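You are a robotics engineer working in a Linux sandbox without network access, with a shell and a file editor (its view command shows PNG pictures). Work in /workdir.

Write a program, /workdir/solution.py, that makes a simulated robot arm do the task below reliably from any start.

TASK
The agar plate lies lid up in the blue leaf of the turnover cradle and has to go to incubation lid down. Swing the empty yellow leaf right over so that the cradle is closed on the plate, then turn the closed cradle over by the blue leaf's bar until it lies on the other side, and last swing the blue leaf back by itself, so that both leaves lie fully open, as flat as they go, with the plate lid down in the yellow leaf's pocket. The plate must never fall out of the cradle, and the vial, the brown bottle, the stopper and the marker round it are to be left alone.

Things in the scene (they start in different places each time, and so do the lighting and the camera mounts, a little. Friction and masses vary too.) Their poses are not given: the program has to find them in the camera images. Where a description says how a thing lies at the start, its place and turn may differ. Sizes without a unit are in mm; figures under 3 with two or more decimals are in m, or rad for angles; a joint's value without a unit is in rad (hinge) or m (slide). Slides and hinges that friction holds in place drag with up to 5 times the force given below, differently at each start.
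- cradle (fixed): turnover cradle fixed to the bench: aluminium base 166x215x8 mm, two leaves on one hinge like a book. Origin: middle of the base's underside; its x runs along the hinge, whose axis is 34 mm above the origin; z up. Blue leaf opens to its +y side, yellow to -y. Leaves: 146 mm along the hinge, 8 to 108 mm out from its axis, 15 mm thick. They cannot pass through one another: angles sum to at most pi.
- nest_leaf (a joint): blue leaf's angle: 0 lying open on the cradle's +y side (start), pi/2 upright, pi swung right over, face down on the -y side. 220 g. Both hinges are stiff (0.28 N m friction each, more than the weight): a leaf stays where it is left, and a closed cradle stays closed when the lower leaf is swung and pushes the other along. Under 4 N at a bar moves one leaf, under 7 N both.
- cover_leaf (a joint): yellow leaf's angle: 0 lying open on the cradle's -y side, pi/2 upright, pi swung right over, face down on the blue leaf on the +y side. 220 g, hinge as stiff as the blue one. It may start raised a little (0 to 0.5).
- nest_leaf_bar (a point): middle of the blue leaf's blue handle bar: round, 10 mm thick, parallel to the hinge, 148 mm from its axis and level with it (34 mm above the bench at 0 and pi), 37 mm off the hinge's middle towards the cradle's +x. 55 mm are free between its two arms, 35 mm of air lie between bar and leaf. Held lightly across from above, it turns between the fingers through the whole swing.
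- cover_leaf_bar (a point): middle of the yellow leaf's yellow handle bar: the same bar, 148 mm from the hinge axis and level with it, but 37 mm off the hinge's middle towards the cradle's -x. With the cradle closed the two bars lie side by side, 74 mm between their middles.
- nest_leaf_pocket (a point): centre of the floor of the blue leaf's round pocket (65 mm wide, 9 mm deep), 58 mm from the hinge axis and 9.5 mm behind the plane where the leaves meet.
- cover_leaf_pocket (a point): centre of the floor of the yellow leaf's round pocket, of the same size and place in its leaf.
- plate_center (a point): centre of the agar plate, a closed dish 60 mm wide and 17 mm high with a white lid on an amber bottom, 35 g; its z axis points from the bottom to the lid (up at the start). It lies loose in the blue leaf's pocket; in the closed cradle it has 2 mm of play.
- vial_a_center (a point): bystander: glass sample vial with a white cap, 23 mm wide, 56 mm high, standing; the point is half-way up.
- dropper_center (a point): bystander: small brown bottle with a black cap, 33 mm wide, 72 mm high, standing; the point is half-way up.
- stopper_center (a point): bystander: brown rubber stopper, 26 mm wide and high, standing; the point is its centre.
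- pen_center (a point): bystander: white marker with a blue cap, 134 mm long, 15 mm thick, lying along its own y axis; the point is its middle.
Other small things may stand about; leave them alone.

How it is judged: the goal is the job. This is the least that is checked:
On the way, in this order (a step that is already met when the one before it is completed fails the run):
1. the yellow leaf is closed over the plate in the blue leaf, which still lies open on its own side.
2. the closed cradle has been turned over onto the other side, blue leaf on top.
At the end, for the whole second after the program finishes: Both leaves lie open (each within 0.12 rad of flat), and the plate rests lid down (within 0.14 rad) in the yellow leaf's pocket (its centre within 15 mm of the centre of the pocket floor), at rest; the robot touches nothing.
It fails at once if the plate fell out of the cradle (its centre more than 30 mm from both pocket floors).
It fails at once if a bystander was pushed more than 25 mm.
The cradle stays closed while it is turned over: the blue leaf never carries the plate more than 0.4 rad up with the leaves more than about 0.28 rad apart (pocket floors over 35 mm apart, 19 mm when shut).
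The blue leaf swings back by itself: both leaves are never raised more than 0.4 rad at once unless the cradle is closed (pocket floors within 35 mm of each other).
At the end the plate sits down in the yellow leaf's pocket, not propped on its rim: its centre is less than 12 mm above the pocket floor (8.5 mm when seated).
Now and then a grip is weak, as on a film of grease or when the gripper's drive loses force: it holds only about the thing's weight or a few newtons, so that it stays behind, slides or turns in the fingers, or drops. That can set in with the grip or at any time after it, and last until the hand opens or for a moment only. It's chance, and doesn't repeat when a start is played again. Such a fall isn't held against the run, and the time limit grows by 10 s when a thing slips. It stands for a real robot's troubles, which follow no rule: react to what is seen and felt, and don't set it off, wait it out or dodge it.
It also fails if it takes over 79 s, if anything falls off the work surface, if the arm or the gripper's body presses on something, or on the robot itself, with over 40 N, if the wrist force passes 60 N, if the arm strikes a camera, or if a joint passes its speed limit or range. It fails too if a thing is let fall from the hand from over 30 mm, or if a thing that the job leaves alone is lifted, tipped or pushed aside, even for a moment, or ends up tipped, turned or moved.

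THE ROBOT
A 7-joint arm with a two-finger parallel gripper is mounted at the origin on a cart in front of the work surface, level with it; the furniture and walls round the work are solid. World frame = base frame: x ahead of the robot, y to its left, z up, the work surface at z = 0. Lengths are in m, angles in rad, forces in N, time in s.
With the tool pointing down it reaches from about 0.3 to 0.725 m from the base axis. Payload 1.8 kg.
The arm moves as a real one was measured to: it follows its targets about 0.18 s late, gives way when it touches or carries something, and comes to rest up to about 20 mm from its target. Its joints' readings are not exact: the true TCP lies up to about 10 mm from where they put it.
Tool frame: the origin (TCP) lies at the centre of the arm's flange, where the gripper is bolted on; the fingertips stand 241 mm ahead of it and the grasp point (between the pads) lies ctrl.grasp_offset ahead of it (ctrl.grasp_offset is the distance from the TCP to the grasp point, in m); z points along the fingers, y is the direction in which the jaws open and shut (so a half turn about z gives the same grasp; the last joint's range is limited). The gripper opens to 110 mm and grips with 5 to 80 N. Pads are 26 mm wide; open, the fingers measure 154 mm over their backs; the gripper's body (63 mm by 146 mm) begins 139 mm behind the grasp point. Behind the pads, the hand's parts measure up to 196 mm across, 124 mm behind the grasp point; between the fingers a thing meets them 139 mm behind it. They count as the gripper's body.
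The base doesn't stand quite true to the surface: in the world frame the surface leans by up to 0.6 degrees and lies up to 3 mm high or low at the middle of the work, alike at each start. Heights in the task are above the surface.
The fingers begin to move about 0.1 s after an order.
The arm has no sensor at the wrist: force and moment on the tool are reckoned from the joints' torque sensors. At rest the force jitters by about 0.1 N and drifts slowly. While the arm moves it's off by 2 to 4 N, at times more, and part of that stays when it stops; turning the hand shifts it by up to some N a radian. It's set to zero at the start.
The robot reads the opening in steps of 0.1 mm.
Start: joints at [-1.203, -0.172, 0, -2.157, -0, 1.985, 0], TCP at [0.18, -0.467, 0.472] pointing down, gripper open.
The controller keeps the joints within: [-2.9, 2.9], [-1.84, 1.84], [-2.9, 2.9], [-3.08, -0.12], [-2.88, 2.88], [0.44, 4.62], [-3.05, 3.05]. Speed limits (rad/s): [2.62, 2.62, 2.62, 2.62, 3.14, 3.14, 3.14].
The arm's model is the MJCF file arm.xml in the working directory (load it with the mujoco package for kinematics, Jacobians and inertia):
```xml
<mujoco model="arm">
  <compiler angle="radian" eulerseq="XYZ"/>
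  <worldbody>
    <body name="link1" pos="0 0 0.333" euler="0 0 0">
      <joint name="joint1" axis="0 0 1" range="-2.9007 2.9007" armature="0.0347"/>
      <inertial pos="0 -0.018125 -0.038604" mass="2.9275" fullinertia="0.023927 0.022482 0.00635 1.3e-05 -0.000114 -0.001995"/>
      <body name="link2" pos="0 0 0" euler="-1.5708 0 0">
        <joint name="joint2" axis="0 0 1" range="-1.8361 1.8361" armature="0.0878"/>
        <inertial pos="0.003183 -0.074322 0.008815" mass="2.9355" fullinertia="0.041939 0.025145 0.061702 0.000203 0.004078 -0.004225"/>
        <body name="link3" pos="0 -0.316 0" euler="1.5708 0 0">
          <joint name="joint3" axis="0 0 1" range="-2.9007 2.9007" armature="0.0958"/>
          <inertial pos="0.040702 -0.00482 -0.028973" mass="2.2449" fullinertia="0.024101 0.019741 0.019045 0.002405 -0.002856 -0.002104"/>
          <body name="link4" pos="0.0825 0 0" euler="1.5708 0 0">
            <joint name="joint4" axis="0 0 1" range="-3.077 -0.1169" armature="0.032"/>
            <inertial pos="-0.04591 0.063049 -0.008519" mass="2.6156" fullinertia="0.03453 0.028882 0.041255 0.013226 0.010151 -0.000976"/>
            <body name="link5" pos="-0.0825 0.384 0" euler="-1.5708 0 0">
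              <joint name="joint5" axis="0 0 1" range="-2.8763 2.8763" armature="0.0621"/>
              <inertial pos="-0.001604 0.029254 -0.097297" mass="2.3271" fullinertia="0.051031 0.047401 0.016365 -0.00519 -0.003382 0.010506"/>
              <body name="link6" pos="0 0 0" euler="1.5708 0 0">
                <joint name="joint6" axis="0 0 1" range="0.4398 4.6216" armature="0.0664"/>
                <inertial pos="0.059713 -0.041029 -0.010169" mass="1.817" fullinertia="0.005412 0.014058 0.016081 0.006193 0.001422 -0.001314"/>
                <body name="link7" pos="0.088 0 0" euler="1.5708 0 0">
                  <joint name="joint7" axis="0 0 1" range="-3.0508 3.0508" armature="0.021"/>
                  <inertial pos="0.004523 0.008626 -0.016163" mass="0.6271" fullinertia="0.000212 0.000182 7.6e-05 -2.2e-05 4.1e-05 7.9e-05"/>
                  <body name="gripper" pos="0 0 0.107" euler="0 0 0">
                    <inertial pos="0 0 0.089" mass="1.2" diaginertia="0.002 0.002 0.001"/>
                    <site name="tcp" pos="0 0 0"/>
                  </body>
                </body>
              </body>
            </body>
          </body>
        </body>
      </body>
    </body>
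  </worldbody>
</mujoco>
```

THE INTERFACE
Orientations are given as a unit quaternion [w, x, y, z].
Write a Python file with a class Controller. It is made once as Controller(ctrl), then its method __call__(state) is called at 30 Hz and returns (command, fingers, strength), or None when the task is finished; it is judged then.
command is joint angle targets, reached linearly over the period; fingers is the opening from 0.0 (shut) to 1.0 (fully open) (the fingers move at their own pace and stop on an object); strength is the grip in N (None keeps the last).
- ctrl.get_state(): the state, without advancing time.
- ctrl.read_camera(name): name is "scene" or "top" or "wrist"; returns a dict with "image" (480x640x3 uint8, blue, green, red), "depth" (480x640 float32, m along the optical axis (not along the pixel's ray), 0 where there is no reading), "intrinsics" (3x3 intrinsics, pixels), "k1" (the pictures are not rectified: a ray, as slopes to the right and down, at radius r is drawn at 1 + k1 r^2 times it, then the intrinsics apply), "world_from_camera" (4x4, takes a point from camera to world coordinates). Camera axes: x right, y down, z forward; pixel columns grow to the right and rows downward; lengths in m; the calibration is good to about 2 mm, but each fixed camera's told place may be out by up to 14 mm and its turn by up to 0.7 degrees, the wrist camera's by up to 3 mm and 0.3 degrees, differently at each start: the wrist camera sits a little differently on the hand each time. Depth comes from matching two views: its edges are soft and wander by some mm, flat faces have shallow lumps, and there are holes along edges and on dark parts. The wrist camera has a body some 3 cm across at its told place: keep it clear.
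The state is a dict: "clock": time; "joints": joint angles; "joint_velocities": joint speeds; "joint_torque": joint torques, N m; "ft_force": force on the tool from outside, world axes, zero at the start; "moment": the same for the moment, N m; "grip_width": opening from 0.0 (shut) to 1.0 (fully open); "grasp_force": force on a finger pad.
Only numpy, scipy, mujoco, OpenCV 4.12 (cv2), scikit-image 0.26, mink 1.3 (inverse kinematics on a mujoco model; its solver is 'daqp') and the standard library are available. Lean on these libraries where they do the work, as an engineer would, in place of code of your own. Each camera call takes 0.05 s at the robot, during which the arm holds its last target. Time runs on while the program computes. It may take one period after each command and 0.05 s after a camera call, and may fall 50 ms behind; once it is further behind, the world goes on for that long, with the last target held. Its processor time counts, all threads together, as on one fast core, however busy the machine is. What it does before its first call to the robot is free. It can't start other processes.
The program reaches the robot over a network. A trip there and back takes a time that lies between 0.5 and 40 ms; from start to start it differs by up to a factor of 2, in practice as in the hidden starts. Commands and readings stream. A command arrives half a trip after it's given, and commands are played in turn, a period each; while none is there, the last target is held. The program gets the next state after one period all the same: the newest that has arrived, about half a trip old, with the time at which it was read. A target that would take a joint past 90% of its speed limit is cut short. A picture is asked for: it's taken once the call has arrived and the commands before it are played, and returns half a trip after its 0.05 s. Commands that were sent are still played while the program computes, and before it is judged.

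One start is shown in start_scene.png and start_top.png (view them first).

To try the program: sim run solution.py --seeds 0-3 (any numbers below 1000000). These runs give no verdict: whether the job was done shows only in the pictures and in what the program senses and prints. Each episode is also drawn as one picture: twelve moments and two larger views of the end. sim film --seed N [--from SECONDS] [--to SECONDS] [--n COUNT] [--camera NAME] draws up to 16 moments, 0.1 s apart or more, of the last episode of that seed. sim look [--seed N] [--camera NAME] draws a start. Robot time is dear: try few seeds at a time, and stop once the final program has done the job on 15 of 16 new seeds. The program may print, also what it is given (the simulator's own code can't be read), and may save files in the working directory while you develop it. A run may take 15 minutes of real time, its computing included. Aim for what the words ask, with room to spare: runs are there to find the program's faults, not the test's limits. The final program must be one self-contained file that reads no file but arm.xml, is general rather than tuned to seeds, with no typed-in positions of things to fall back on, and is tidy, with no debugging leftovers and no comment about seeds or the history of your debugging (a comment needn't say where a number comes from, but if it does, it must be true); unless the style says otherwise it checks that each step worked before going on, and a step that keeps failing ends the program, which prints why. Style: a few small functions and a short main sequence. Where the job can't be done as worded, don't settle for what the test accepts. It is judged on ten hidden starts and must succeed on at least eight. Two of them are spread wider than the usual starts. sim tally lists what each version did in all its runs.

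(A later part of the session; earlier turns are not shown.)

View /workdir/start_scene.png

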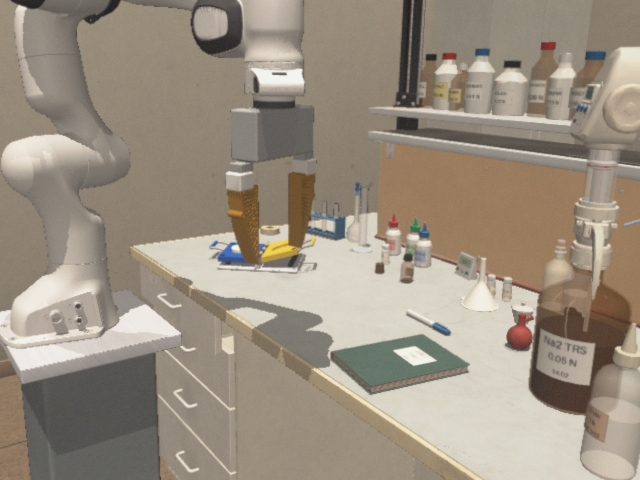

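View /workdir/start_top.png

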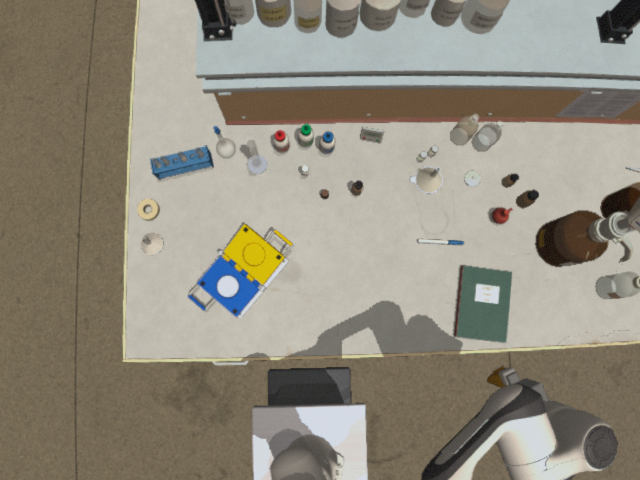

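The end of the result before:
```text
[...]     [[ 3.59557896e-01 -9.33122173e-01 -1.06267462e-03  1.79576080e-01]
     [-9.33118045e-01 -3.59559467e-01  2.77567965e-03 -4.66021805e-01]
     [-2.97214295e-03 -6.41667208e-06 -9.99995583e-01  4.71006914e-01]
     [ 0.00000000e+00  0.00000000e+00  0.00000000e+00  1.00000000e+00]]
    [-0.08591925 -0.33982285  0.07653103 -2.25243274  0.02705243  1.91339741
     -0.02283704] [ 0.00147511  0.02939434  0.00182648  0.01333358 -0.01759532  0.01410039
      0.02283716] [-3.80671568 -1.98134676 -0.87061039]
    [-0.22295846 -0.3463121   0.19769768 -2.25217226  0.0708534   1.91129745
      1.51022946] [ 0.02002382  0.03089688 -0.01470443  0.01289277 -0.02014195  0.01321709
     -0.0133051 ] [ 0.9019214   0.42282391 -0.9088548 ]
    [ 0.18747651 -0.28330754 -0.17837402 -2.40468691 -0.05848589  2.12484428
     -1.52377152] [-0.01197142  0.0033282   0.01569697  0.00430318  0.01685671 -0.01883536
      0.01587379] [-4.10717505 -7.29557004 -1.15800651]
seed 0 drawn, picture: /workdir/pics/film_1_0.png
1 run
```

```bash
cd /workdir; cat > dev/show.py <<'E'
import pickle,cv2,numpy as np,mujoco
np.set_printoptions(precision=4,suppress=True,linewidth=150)
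P,L=pickle.load(open('dev/probe.pkl','rb'))
m=mujoco.MjModel.from_xml_path('arm.xml');d=mujoco.MjData(m)
rows=[]
for p in P:
    d.qpos[:]=p['state']['joints'];mujoco.mj_forward(m,d);T=np.eye(4);T[:3,:3]=d.site_xmat[0].reshape(3,3);T[:3,3]=d.site_xpos[0]
    print(np.linalg.inv(T)@p['wrist']['world_from_camera'])
    dd=cv2.applyColorMap(np.clip(p['wrist']['depth']/.7*255,0,255).astype('u1'),cv2.COLORMAP_JET)
    rows.append(np.hstack([p['wrist']['image'],dd,p['scene']['image']]))
for n in ['top','scene','wrist']: print(n,P[0][n]['intrinsics'],P[0][n]['k1'],P[0][n]['world_from_camera'])
cv2.imwrite('pics/m.png',np.vstack(rows))
E
python dev/show.py
```

View /workdir/pics/m.png

```text
[[ 0.001  -0.9756 -0.2195  0.0732]
 [ 1.      0.0012 -0.0005 -0.0212]
 [ 0.0007 -0.2195  0.9756  0.0192]
 [ 0.      0.      0.      1.    ]]
[[ 0.001  -0.9756 -0.2195  0.0732]
 [ 1.      0.0012 -0.0005 -0.0212]
 [ 0.0007 -0.2195  0.9756  0.0192]
 [ 0.      0.      0.      1.    ]]
[[ 0.001  -0.9756 -0.2194  0.0732]
 [ 1.      0.0012 -0.0005 -0.0212]
 [ 0.0007 -0.2194  0.9756  0.0192]
 [ 0.      0.      0.      1.    ]]
[[ 0.001  -0.9756 -0.2195  0.0732]
 [ 1.      0.0012 -0.0005 -0.0212]
 [ 0.0007 -0.2195  0.9756  0.0192]
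 [ 0.      0.      0.      1.    ]]
top [[494.8138   0.     314.6264]
 [  0.     494.8138 243.4324]
 [  0.       0.       1.    ]] -0.11834481777681757 [[-0.0031 -0.9915  0.1303  0.4415]
 [-1.      0.002  -0.0084  0.0037]
 [ 0.0081 -0.1303 -0.9914  1.3969]
 [ 0.      0.      0.      1.    ]]
scene [[644.3252   0.     320.7774]
 [  0.     644.3252 240.1949]
 [  0.       0.       1.    ]] 0.0384843825270113 [[ 0.8048 -0.1806  0.5654 -0.3378]
 [-0.5927 -0.1956  0.7813 -1.323 ]
 [-0.0305 -0.9639 -0.2645  0.5333]
 [ 0.      0.      0.      1.    ]]
wrist [[489.5477   0.     316.4828]
 [  0.     489.5477 239.6886]
 [  0.       0.       1.    ]] -0.09531792836304738 [[-0.9328 -0.3516 -0.0795  0.2256]
 [-0.3605  0.9093  0.2077 -0.5267]
 [-0.0007  0.2224 -0.975   0.4516]
 [ 0.      0.      0.      1.    ]]
```

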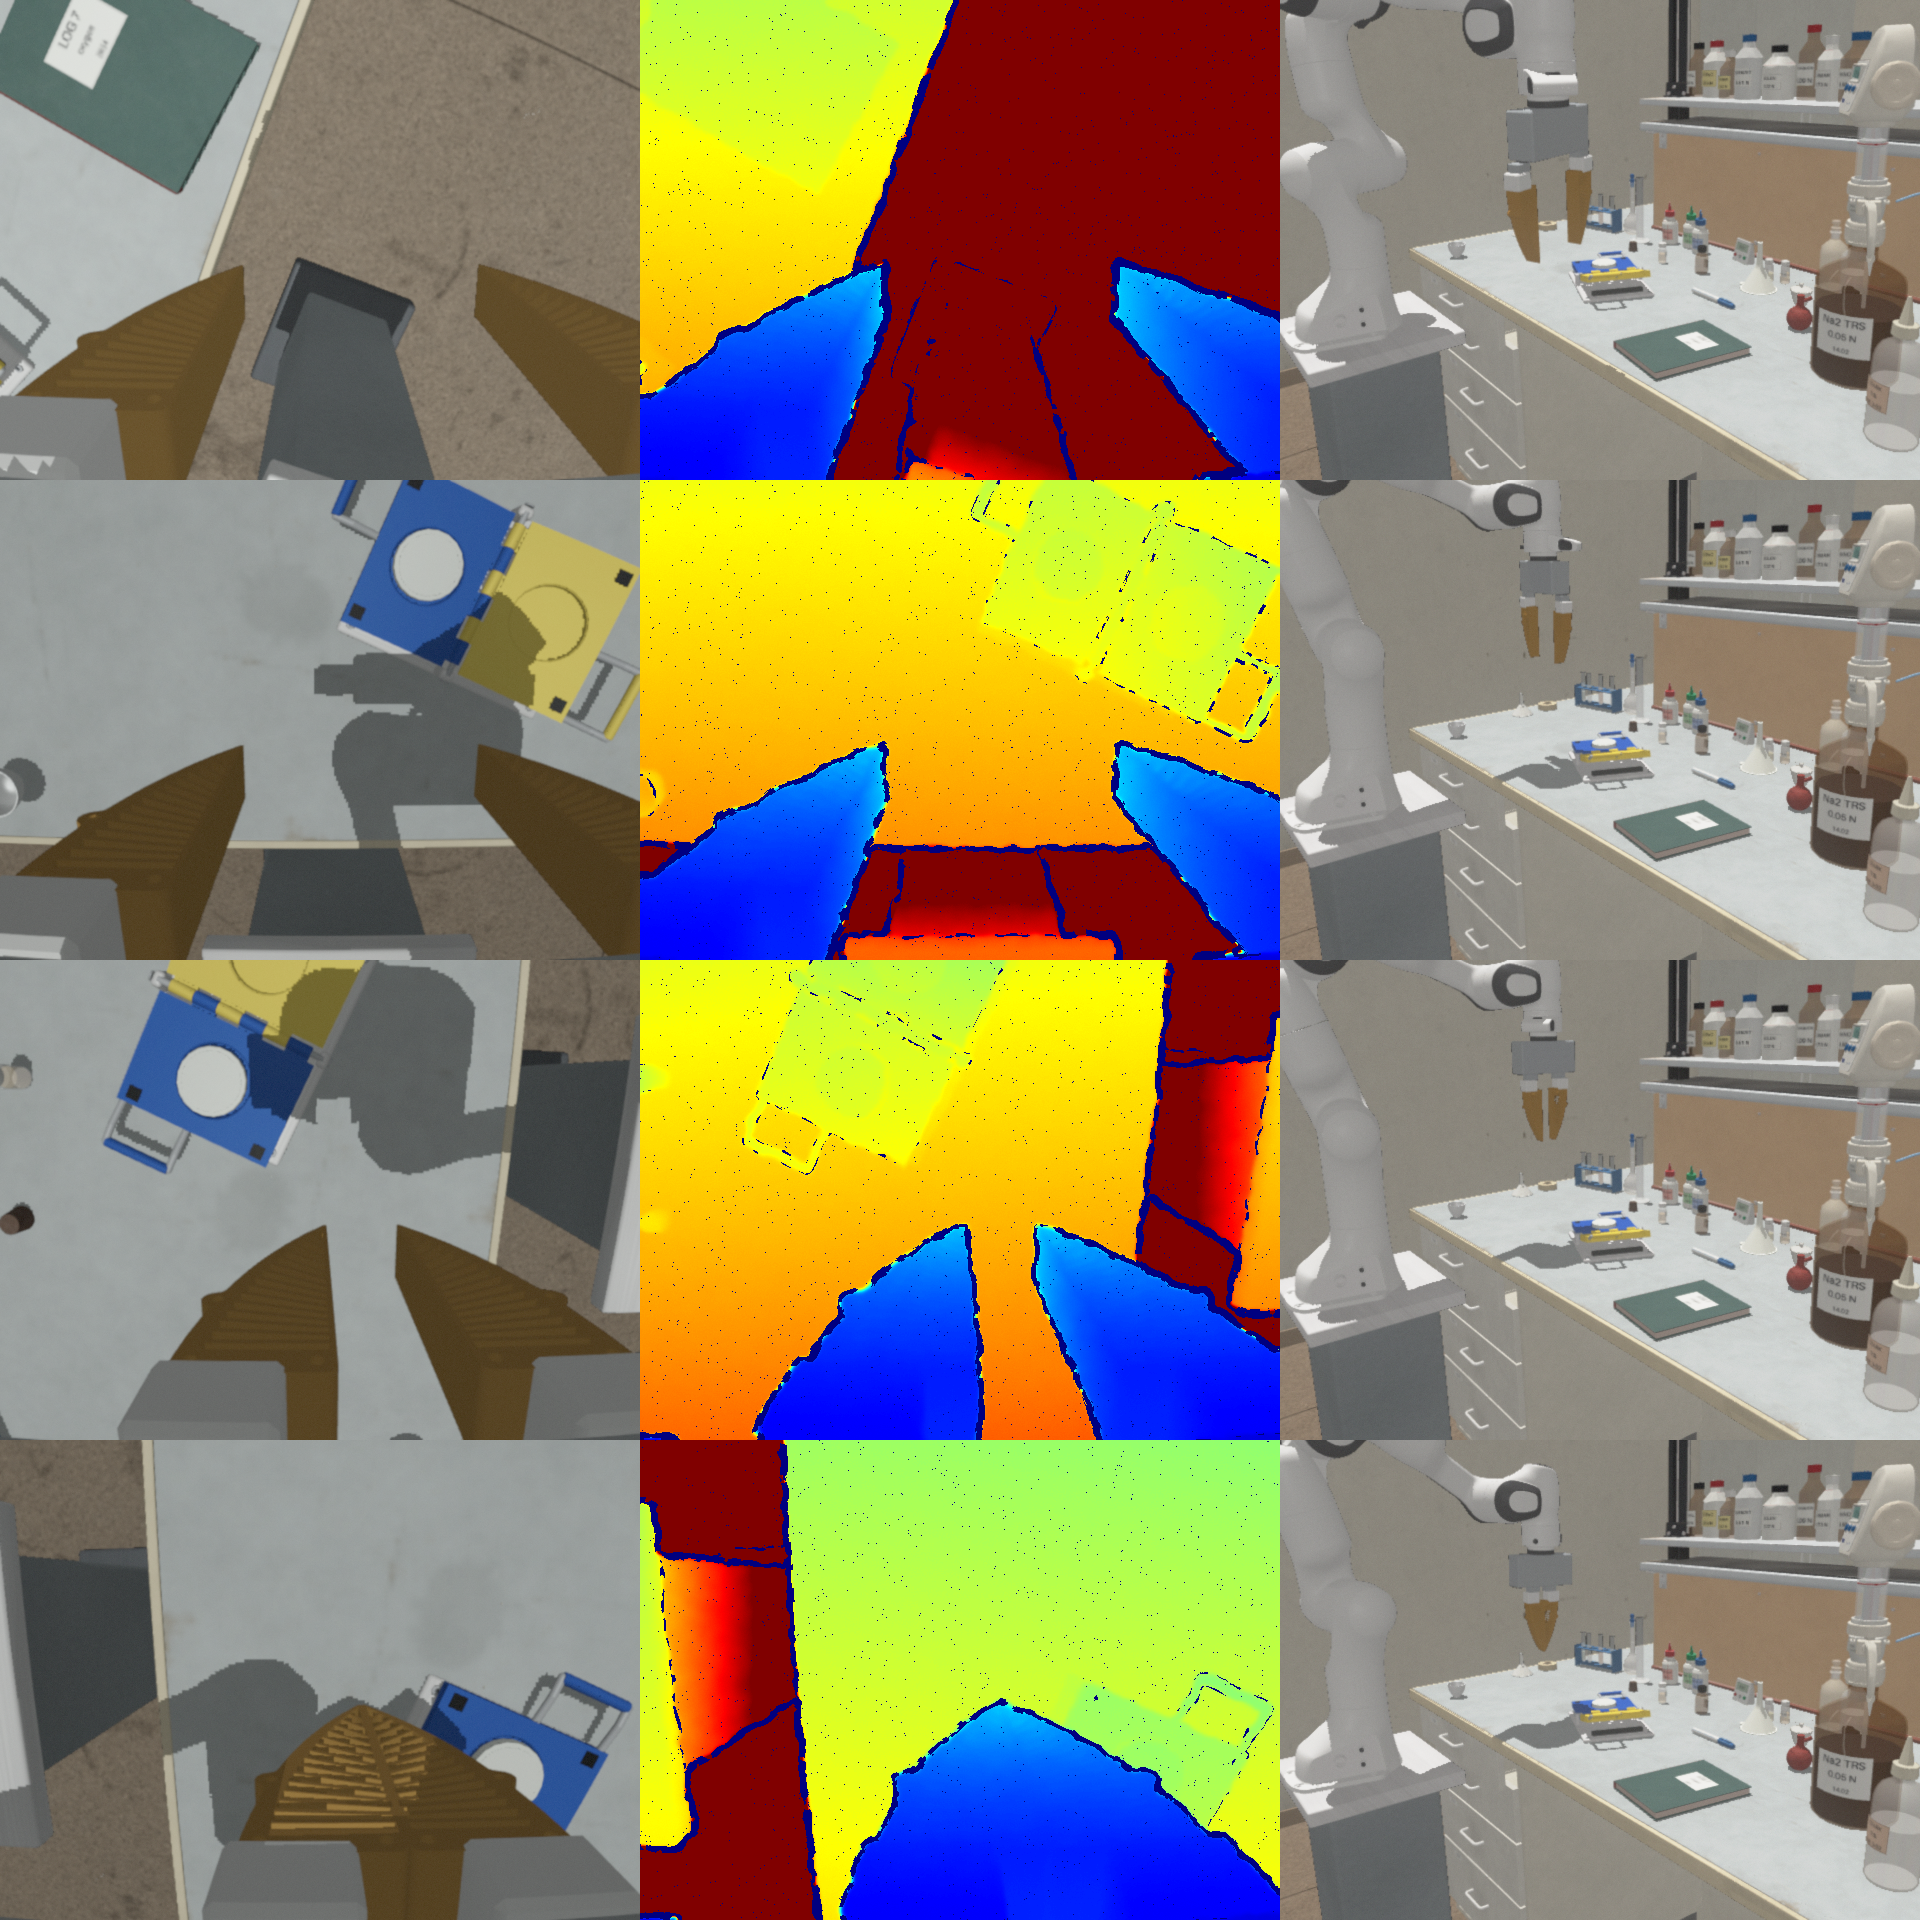

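```bash
cd /workdir; python -c "import matplotlib; print(matplotlib.__version__)"; cat > dev/show2.py <<'E'
import pickle,cv2,numpy as np,mujoco
np.set_printoptions(precision=4,suppress=True,linewidth=170)
P,L=pickle.load(open('dev/probe.pkl','rb'))
m=mujoco.MjModel.from_xml_path('arm.xml');d=mujoco.MjData(m)
def cloud(c):
    v,u=np.mgrid[:480,:640];K=c['intrinsics']
    x=np.stack([(u-K[0,2])/K[0,0],(v-K[1,2])/K[1,1]],-1);r=x.copy()
    for i in range(8): r=x/(1+c['k1']*(r**2).sum(-1,keepdims=True))
    p=np.dstack([r,np.ones((480,640))])*c['depth'][...,None]
    T=c['world_from_camera'];return p@T[:3,:3].T+T[:3,3]
out=[]
for p,n in [(P[1],'wrist'),(P[2],'wrist'),(P[0],'top')]:
    c=p[n];W=cloud(c);ok=c['depth']>0
    h=cv2.applyColorMap(np.clip((W[...,2]+.01)/.08*255,0,255).astype('u1'),cv2.COLORMAP_JET);h[~ok]=0
    sl={0:np.s_[0:270,300:640],1:np.s_[0:270,50:390],2:np.s_[200:335,270:440]}[len(out)]
    out.append(np.hstack([cv2.resize(a[sl],(1020,810),interpolation=cv2.INTER_NEAREST) for a in (c['image'],h)]))
cv2.imwrite('pics/m.png',np.vstack(out))
# fingers
for p in P[1:]:
    d.qpos[:]=p['state']['joints'];mujoco.mj_forward(m,d);R=d.site_xmat[0].reshape(3,3)
    c=p['wrist'];W=(cloud(c)-d.site_xpos[0])@R;W=W[(c['depth']>0)&(c['depth']<.26)]
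    print('open',p['state']['grip_width']*.11)
    for z in np.arange(.13,.245,.01):
        for sg in (-1,1):
            w=W[(abs(W[:,2]-z)<.002)&(W[:,1]*sg>0)]
            if len(w)>10: print('%.3f'%z,np.percentile(w[:,0],[1,99]),np.percentile(w[:,1],[1,99]),end=' | ')
        print()
for i in range(0,len(L),5):
    s,q=L[i];print('%.2f'%s['clock'],s['joints']-L[max(i-6,0)][1],s['ft_force'].round(1),'%.3f'%s['grip_width'])
E
python dev/show2.py
```

View /workdir/pics/m.png

```text
open 0.10998407239819005
0.130 [-0.0107  0.0125] [-0.0937 -0.0543] | 0.130 [-0.0141  0.0125] [0.0535 0.0632] | 
0.140 [-0.013   0.0125] [-0.0966 -0.0542] | 0.140 [-0.0164  0.0125] [0.0541 0.0697] | 
0.150 [-0.0208  0.0123] [-0.0994 -0.0541] | 0.150 [-0.0219  0.0125] [0.0538 0.0768] | 
0.160 [-0.0182  0.0125] [-0.0961 -0.0541] | 0.160 [-0.0253  0.0128] [0.0537 0.083 ] | 
0.170 [-0.0251  0.0126] [-0.1109 -0.0546] | 0.170 [-0.0179  0.0128] [0.0541 0.0862] | 
0.180 [-0.034   0.0121] [-0.0994 -0.0548] | 0.180 [-0.0247  0.0126] [0.0535 0.0888] | 
0.190 [-0.0274  0.0117] [-0.0986 -0.0546] | 0.190 [-0.0172  0.0123] [0.0533 0.0881] | 
0.200 [-0.0138  0.0119] [-0.099  -0.0549] | 0.200 [-0.0292  0.0127] [0.0537 0.0914] | 
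0.210 [-0.019   0.0125] [-0.0908 -0.0549] | 0.210 [-0.0429  0.0125] [0.0534 0.1006] | 
0.220 [-0.0348  0.0122] [-0.0868 -0.0547] | 0.220 [-0.0443  0.012 ] [0.0543 0.1013] | 
0.230 [-0.048   0.0113] [-0.1006 -0.0551] | 0.230 [-0.0836  0.0122] [0.0537 0.1132] | 
0.240 [-0.0431  0.0091] [-0.1021 -0.0563] | 0.240 [-0.1099  0.0107] [0.0556 0.1357] | 
open 0.03300597285067873
0.130 [-0.0029  0.0127] [-0.0563 -0.016 ] | 0.130 [-0.012   0.0131] [0.0157 0.0552] | 
0.140 [-0.0048  0.0128] [-0.057  -0.0161] | 0.140 [-0.0169  0.0129] [0.0157 0.0555] | 
0.150 [-0.0098  0.0128] [-0.0589 -0.0158] | 0.150 [-0.0139  0.0131] [0.0153 0.0586] | 
0.160 [-0.0121  0.0125] [-0.0632 -0.0162] | 0.160 [-0.0185  0.0128] [0.0156 0.0582] | 
0.170 [-0.0025  0.0126] [-0.0592 -0.0163] | 0.170 [-0.0202  0.0128] [0.0153 0.0696] | 
0.180 [-0.0143  0.0124] [-0.0691 -0.0155] | 0.180 [-0.0181  0.0127] [0.0151 0.0533] | 
0.190 [-0.0029  0.0119] [-0.0607 -0.0173] | 0.190 [-0.0256  0.0127] [0.0151 0.059 ] | 
0.200 [-0.0138  0.0121] [-0.0705 -0.0168] | 0.200 [-0.0272  0.0122] [0.0154 0.0651] | 
0.210 [-0.0292  0.0123] [-0.0775 -0.0174] | 0.210 [-0.0262  0.012 ] [0.0152 0.0561] | 
0.220 [-0.057   0.0124] [-0.0647 -0.014 ] | 0.220 [-0.0317  0.0122] [0.0155 0.06  ] | 
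0.230 [-0.0438  0.0115] [-0.0678 -0.0129] | 0.230 [-0.0272  0.0115] [0.0161 0.0657] | 
0.240 [-0.0681  0.0096] [-0.106  -0.0166] | 0.240 [-0.0399  0.0095] [0.0174 0.1022] | 
open 0.0004300452488687783
0.130 [0.006  0.0127] [-0.0423 -0.0004] | 0.130 [0.0057 0.0129] [0.0004 0.0488] | 
0.140 [0.0058 0.013 ] [-0.0399 -0.0006] | 0.140 [0.0091 0.0127] [0.0003 0.041 ] | 
0.150 [0.0043 0.013 ] [-0.0393 -0.0004] | 0.150 [0.008  0.0129] [0.0005 0.0401] | 
0.160 [-0.0048  0.0128] [-0.043  -0.0005] | 0.160 [0.0016 0.0127] [0.0004 0.0478] | 
0.170 [-0.0057  0.0125] [-0.042  -0.0006] | 0.170 [0.0066 0.0126] [0.0002 0.0446] | 
0.180 [-0.0005  0.0123] [-0.0419 -0.0004] | 0.180 [0.0014 0.0129] [0.0003 0.0457] | 
0.190 [-0.0007  0.0126] [-0.0358 -0.0002] | 0.190 [-0.004   0.0128] [0.0005 0.0498] | 
0.200 [-0.0711  0.0119] [-0.072  -0.0001] | 0.200 [-0.0056  0.0126] [0.0004 0.0504] | 
0.210 [-0.0093  0.0121] [-0.0432 -0.0003] | 0.210 [0.0045 0.0119] [0.0003 0.0299] | 
0.220 [-0.062   0.0126] [-0.0659 -0.0003] | 0.220 [-0.006   0.0119] [0.0004 0.045 ] | 
0.230 [-0.0039  0.0125] [-0.0273 -0.0003] | 0.230 [0.007  0.0117] [0.0002 0.0168] | 
0.240 [-0.0748  0.0108] [-0.0709 -0.0013] | 0.240 [0.0039 0.0106] [0.0001 0.0189] | 
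0.00 [-0.  0. -0.  0. -0.  0.  0.] [0. 0. 0.] 1.000
0.33 [-0.      0.     -0.     -0.0004 -0.      0.     -0.    ] [-0.2 -0.3  0.1] 1.000
0.50 [-0.0015  0.0003 -0.0001 -0.0019 -0.      0.0001  0.    ] [-0.4 -0.6 -0.1] 1.000
0.67 [-0.0045  0.0019 -0.0009 -0.0013 -0.0003  0.0008  0.0003] [-0.8 -0.8  0. ] 1.000
0.83 [-0.0052  0.006  -0.0025  0.0009 -0.001   0.0025  0.0008] [-1.3  0.2  0.4] 1.000
1.00 [-0.0057  0.0128 -0.0033  0.0047 -0.0021  0.0055  0.0017] [-0.8 -0.  -0.6] 1.000
1.17 [-0.0067  0.0226 -0.0028  0.0101 -0.0036  0.0097  0.0031] [-1.7 -0.4 -0.4] 1.000
1.33 [-0.0075  0.0326 -0.0019  0.0164 -0.0057  0.0143  0.0048] [-2.3 -0.7  0.1] 1.000
1.50 [-0.008   0.0373 -0.0006  0.0205 -0.0081  0.0148  0.0068] [-1.8  0.2 -0.8] 1.000
1.67 [-0.0079  0.0382  0.0008  0.0223 -0.0107  0.0139  0.0091] [-1.9  0.8 -1.4] 1.000
1.83 [-0.0076  0.0382  0.002   0.0229 -0.0128  0.0135  0.0114] [-2.1 -0.4 -0.5] 1.000
2.00 [-0.0071  0.0382  0.003   0.0228 -0.0133  0.0135  0.0138] [-2.8  0.3 -1.6] 1.000
2.17 [-0.0063  0.0379  0.0038  0.0222 -0.0137  0.0134  0.016 ] [-3.2  0.2 -1.4] 1.000
2.33 [-0.0051  0.0368  0.0042  0.0211 -0.0143  0.0133  0.018 ] [-3.8 -0.4 -1.1] 1.000
2.50 [-0.0037  0.0351  0.0043  0.0195 -0.015   0.0133  0.0198] [-3.9 -1.1 -1.7] 1.000
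2.67 [-0.0021  0.0332  0.004   0.0178 -0.0158  0.0133  0.0211] [-4.  -0.8 -0.8] 1.000
2.83 [-0.0005  0.0315  0.0035  0.0161 -0.0166  0.0134  0.022 ] [-4.7 -1.4 -0.5] 1.000
3.00 [ 0.0009  0.0302  0.0027  0.0147 -0.0173  0.0137  0.0226] [-4.2 -1.2 -0.7] 1.000
3.17 [ 0.0017  0.0295  0.0019  0.0138 -0.0176  0.014   0.0228] [-3.5 -1.7 -1.3] 1.000
3.33 [ 0.0015  0.0294  0.0018  0.0135 -0.0176  0.0141  0.0228] [-3.6 -2.1 -0.9] 1.000
3.50 [ 0.0015  0.0294  0.0018  0.0133 -0.0176  0.0141  0.0228] [-3.7 -1.9 -0.8] 1.000
3.67 [ 0.0015  0.0294  0.0018  0.0133 -0.0176  0.0141  0.0228] [-3.7 -2.  -0.9] 1.000
3.83 [ 0.0015  0.0294  0.0018  0.0133 -0.0176  0.0141  0.0228] [-3.8 -2.1 -0.9] 1.000
4.00 [ 0.0015  0.0294  0.0018  0.0133 -0.0176  0.0141  0.0228] [-3.8 -2.  -0.9] 1.000
4.17 [ 0.0015  0.0294  0.0018  0.0133 -0.0176  0.0141  0.0228] [-3.8 -2.  -0.9] 1.000
4.51 [ 0.0015  0.0294  0.0018  0.0133 -0.0176  0.0141  0.0228] [-3.7 -2.  -0.9] 0.895
4.67 [ 0.0017  0.0294  0.0016  0.0133 -0.0177  0.0141  0.0204] [-3.8 -2.  -0.9] 0.368
4.84 [ 0.0031  0.0295  0.0004  0.0133 -0.0171  0.0141  0.0052] [-3.8 -2.  -0.9] 0.302
5.01 [ 0.0063  0.0296 -0.0025  0.0133 -0.0157  0.0142 -0.0142] [-4.2 -1.9 -1.3] 0.300
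5.17 [ 0.0119  0.0299 -0.0074  0.0133 -0.0163  0.0143 -0.0211] [-4.7 -2.3 -0.5] 0.300
5.34 [ 0.019   0.0302 -0.0139  0.0133 -0.0173  0.0144 -0.0255] [-4.5 -1.4 -0.9] 0.300
5.51 [ 0.0215  0.0304 -0.0164  0.0132 -0.0179  0.0145 -0.0301] [-3.9 -1.6 -0.9] 0.300
5.67 [ 0.0222  0.0304 -0.0169  0.0132 -0.0184  0.0147 -0.0339] [-3.5 -1.2 -0.7] 0.300
5.84 [ 0.0227  0.0305 -0.0169  0.0132 -0.0191  0.0148 -0.0368] [-2.8 -0.1 -0.9] 0.300
6.01 [ 0.023   0.0305 -0.0169  0.0132 -0.0197  0.0147 -0.0387] [-2.1  0.2 -1. ] 0.300
6.17 [ 0.0232  0.0306 -0.0168  0.0131 -0.0202  0.0146 -0.0395] [-1.4  0.7 -1. ] 0.300
6.34 [ 0.0232  0.0307 -0.0167  0.0131 -0.0206  0.0144 -0.039 ] [-0.5  0.8 -1.1] 0.300
6.51 [ 0.023   0.0308 -0.0164  0.0131 -0.0209  0.0141 -0.0373] [-0.6  0.2 -0.3] 0.300
6.67 [ 0.0227  0.0309 -0.0161  0.0131 -0.0211  0.0139 -0.0345] [-0.3  0.8 -0.3] 0.300
6.84 [ 0.0222  0.0309 -0.0158  0.013  -0.0211  0.0137 -0.0309] [-0.3  0.6 -1.3] 0.300
7.01 [ 0.0217  0.031  -0.0155  0.013  -0.021   0.0135 -0.0266] [-0.2  0.4 -0.9] 0.300
7.17 [ 0.0211  0.031  -0.0152  0.013  -0.0208  0.0133 -0.0222] [ 0.   0.6 -0.5] 0.300
7.34 [ 0.0206  0.0309 -0.0149  0.0129 -0.0205  0.0133 -0.018 ] [ 0.5  0.3 -0.9] 0.300
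7.51 [ 0.0202  0.0309 -0.0147  0.0129 -0.0203  0.0132 -0.0147] [ 0.7  0.3 -1. ] 0.300
7.67 [ 0.0201  0.0309 -0.0147  0.0129 -0.0202  0.0132 -0.0136] [ 0.9  0.4 -1. ] 0.300
7.84 [ 0.02    0.0309 -0.0147  0.0129 -0.0202  0.0132 -0.0134] [ 0.9  0.4 -1. ] 0.300
8.01 [ 0.02    0.0309 -0.0147  0.0129 -0.0201  0.0132 -0.0133] [ 0.9  0.4 -0.9] 0.300
8.18 [ 0.02    0.0309 -0.0147  0.0129 -0.0201  0.0132 -0.0133] [ 1.   0.4 -1. ] 0.300
8.34 [ 0.02    0.0309 -0.0147  0.0129 -0.0201  0.0132 -0.0133] [ 0.9  0.4 -0.9] 0.300
8.68 [ 0.02    0.0309 -0.0147  0.0129 -0.0201  0.0132 -0.0133] [ 0.9  0.4 -0.9] 0.195
8.84 [ 0.0194  0.0308 -0.0139  0.013  -0.0199  0.0129 -0.0085] [ 0.9  0.4 -0.9] 0.006
9.01 [ 0.0153  0.0302 -0.0091  0.0138 -0.0187  0.0107  0.0166] [ 0.6  0.1 -0.7] 0.004
9.18 [ 0.0055  0.0287  0.0001  0.0151 -0.0155  0.0056  0.0301] [ 0.5  0.1 -0.3] 0.004
9.34 [-0.0092  0.0261  0.0138  0.0167 -0.0103 -0.0031  0.0375] [1.  0.5 0.2] 0.004
9.51 [-0.0154  0.0224  0.0194  0.0182 -0.0027 -0.0148  0.0448] [ 0.2 -0.1 -1.1] 0.004
9.68 [-0.0184  0.0177  0.0209  0.0173  0.007  -0.0186  0.0508] [-1.9 -1.2  0.5] 0.004
9.84 [-0.0206  0.0121  0.0216  0.014   0.0146 -0.0185  0.056 ] [-2.1 -0.2  0.8] 0.004
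10.01 [-0.0218  0.0059  0.022   0.0101  0.0167 -0.0183  0.0615] [-4.8 -1.3 -0.1] 0.004
10.18 [-0.0223  0.0012  0.0221  0.0071  0.018  -0.0183  0.0654] [-3.9 -1.4 -0.1] 0.004
10.34 [-0.0222  0.0005  0.022   0.0061  0.0191 -0.018   0.067 ] [-5.5 -2.9  0.3] 0.004
10.51 [-0.0216  0.0018  0.0215  0.0061  0.0199 -0.0178  0.0661] [-5.7 -3.  -0.1] 0.004
10.68 [-0.0207  0.003   0.0209  0.0062  0.0203 -0.018   0.0629] [-4.9 -5.4  0.1] 0.004
10.84 [-0.0194  0.0036  0.0202  0.006   0.0203 -0.0183  0.0575] [-5.1 -5.6  0.9] 0.004
11.01 [-0.0179  0.0037  0.0193  0.0057  0.02   -0.0186  0.0505] [-4.1 -6.4 -1.1] 0.004
11.18 [-0.0164  0.0038  0.0183  0.0052  0.0194 -0.0188  0.0422] [-4.7 -7.4 -1.1] 0.004
11.34 [-0.0148  0.0037  0.0173  0.0047  0.0186 -0.0188  0.0335] [-5.1 -7.4 -1.4] 0.004
11.51 [-0.0134  0.0034  0.0164  0.0044  0.0179 -0.0189  0.0253] [-4.5 -7.4 -1.4] 0.004
11.68 [-0.0124  0.0033  0.0159  0.0043  0.0172 -0.0189  0.0187] [-4.4 -7.4 -1.1] 0.004
11.84 [-0.012   0.0033  0.0157  0.0043  0.017  -0.0188  0.0165] [-4.2 -7.4 -1.1] 0.004
12.01 [-0.012   0.0033  0.0157  0.0043  0.0169 -0.0188  0.016 ] [-4.1 -7.4 -1.2] 0.004
12.18 [-0.012   0.0033  0.0157  0.0043  0.0169 -0.0188  0.0159] [-4.1 -7.4 -1.1] 0.004
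12.34 [-0.012   0.0033  0.0157  0.0043  0.0169 -0.0188  0.0159] [-4.1 -7.3 -1.2] 0.004
Traceback (most recent call last):
  File "<string>", line 1, in <module>
    import matplotlib; print(matplotlib.__version__)
    ^^^^^^^^^^^^^^^^^
ModuleNotFoundError: No module named 'matplotlib'
```

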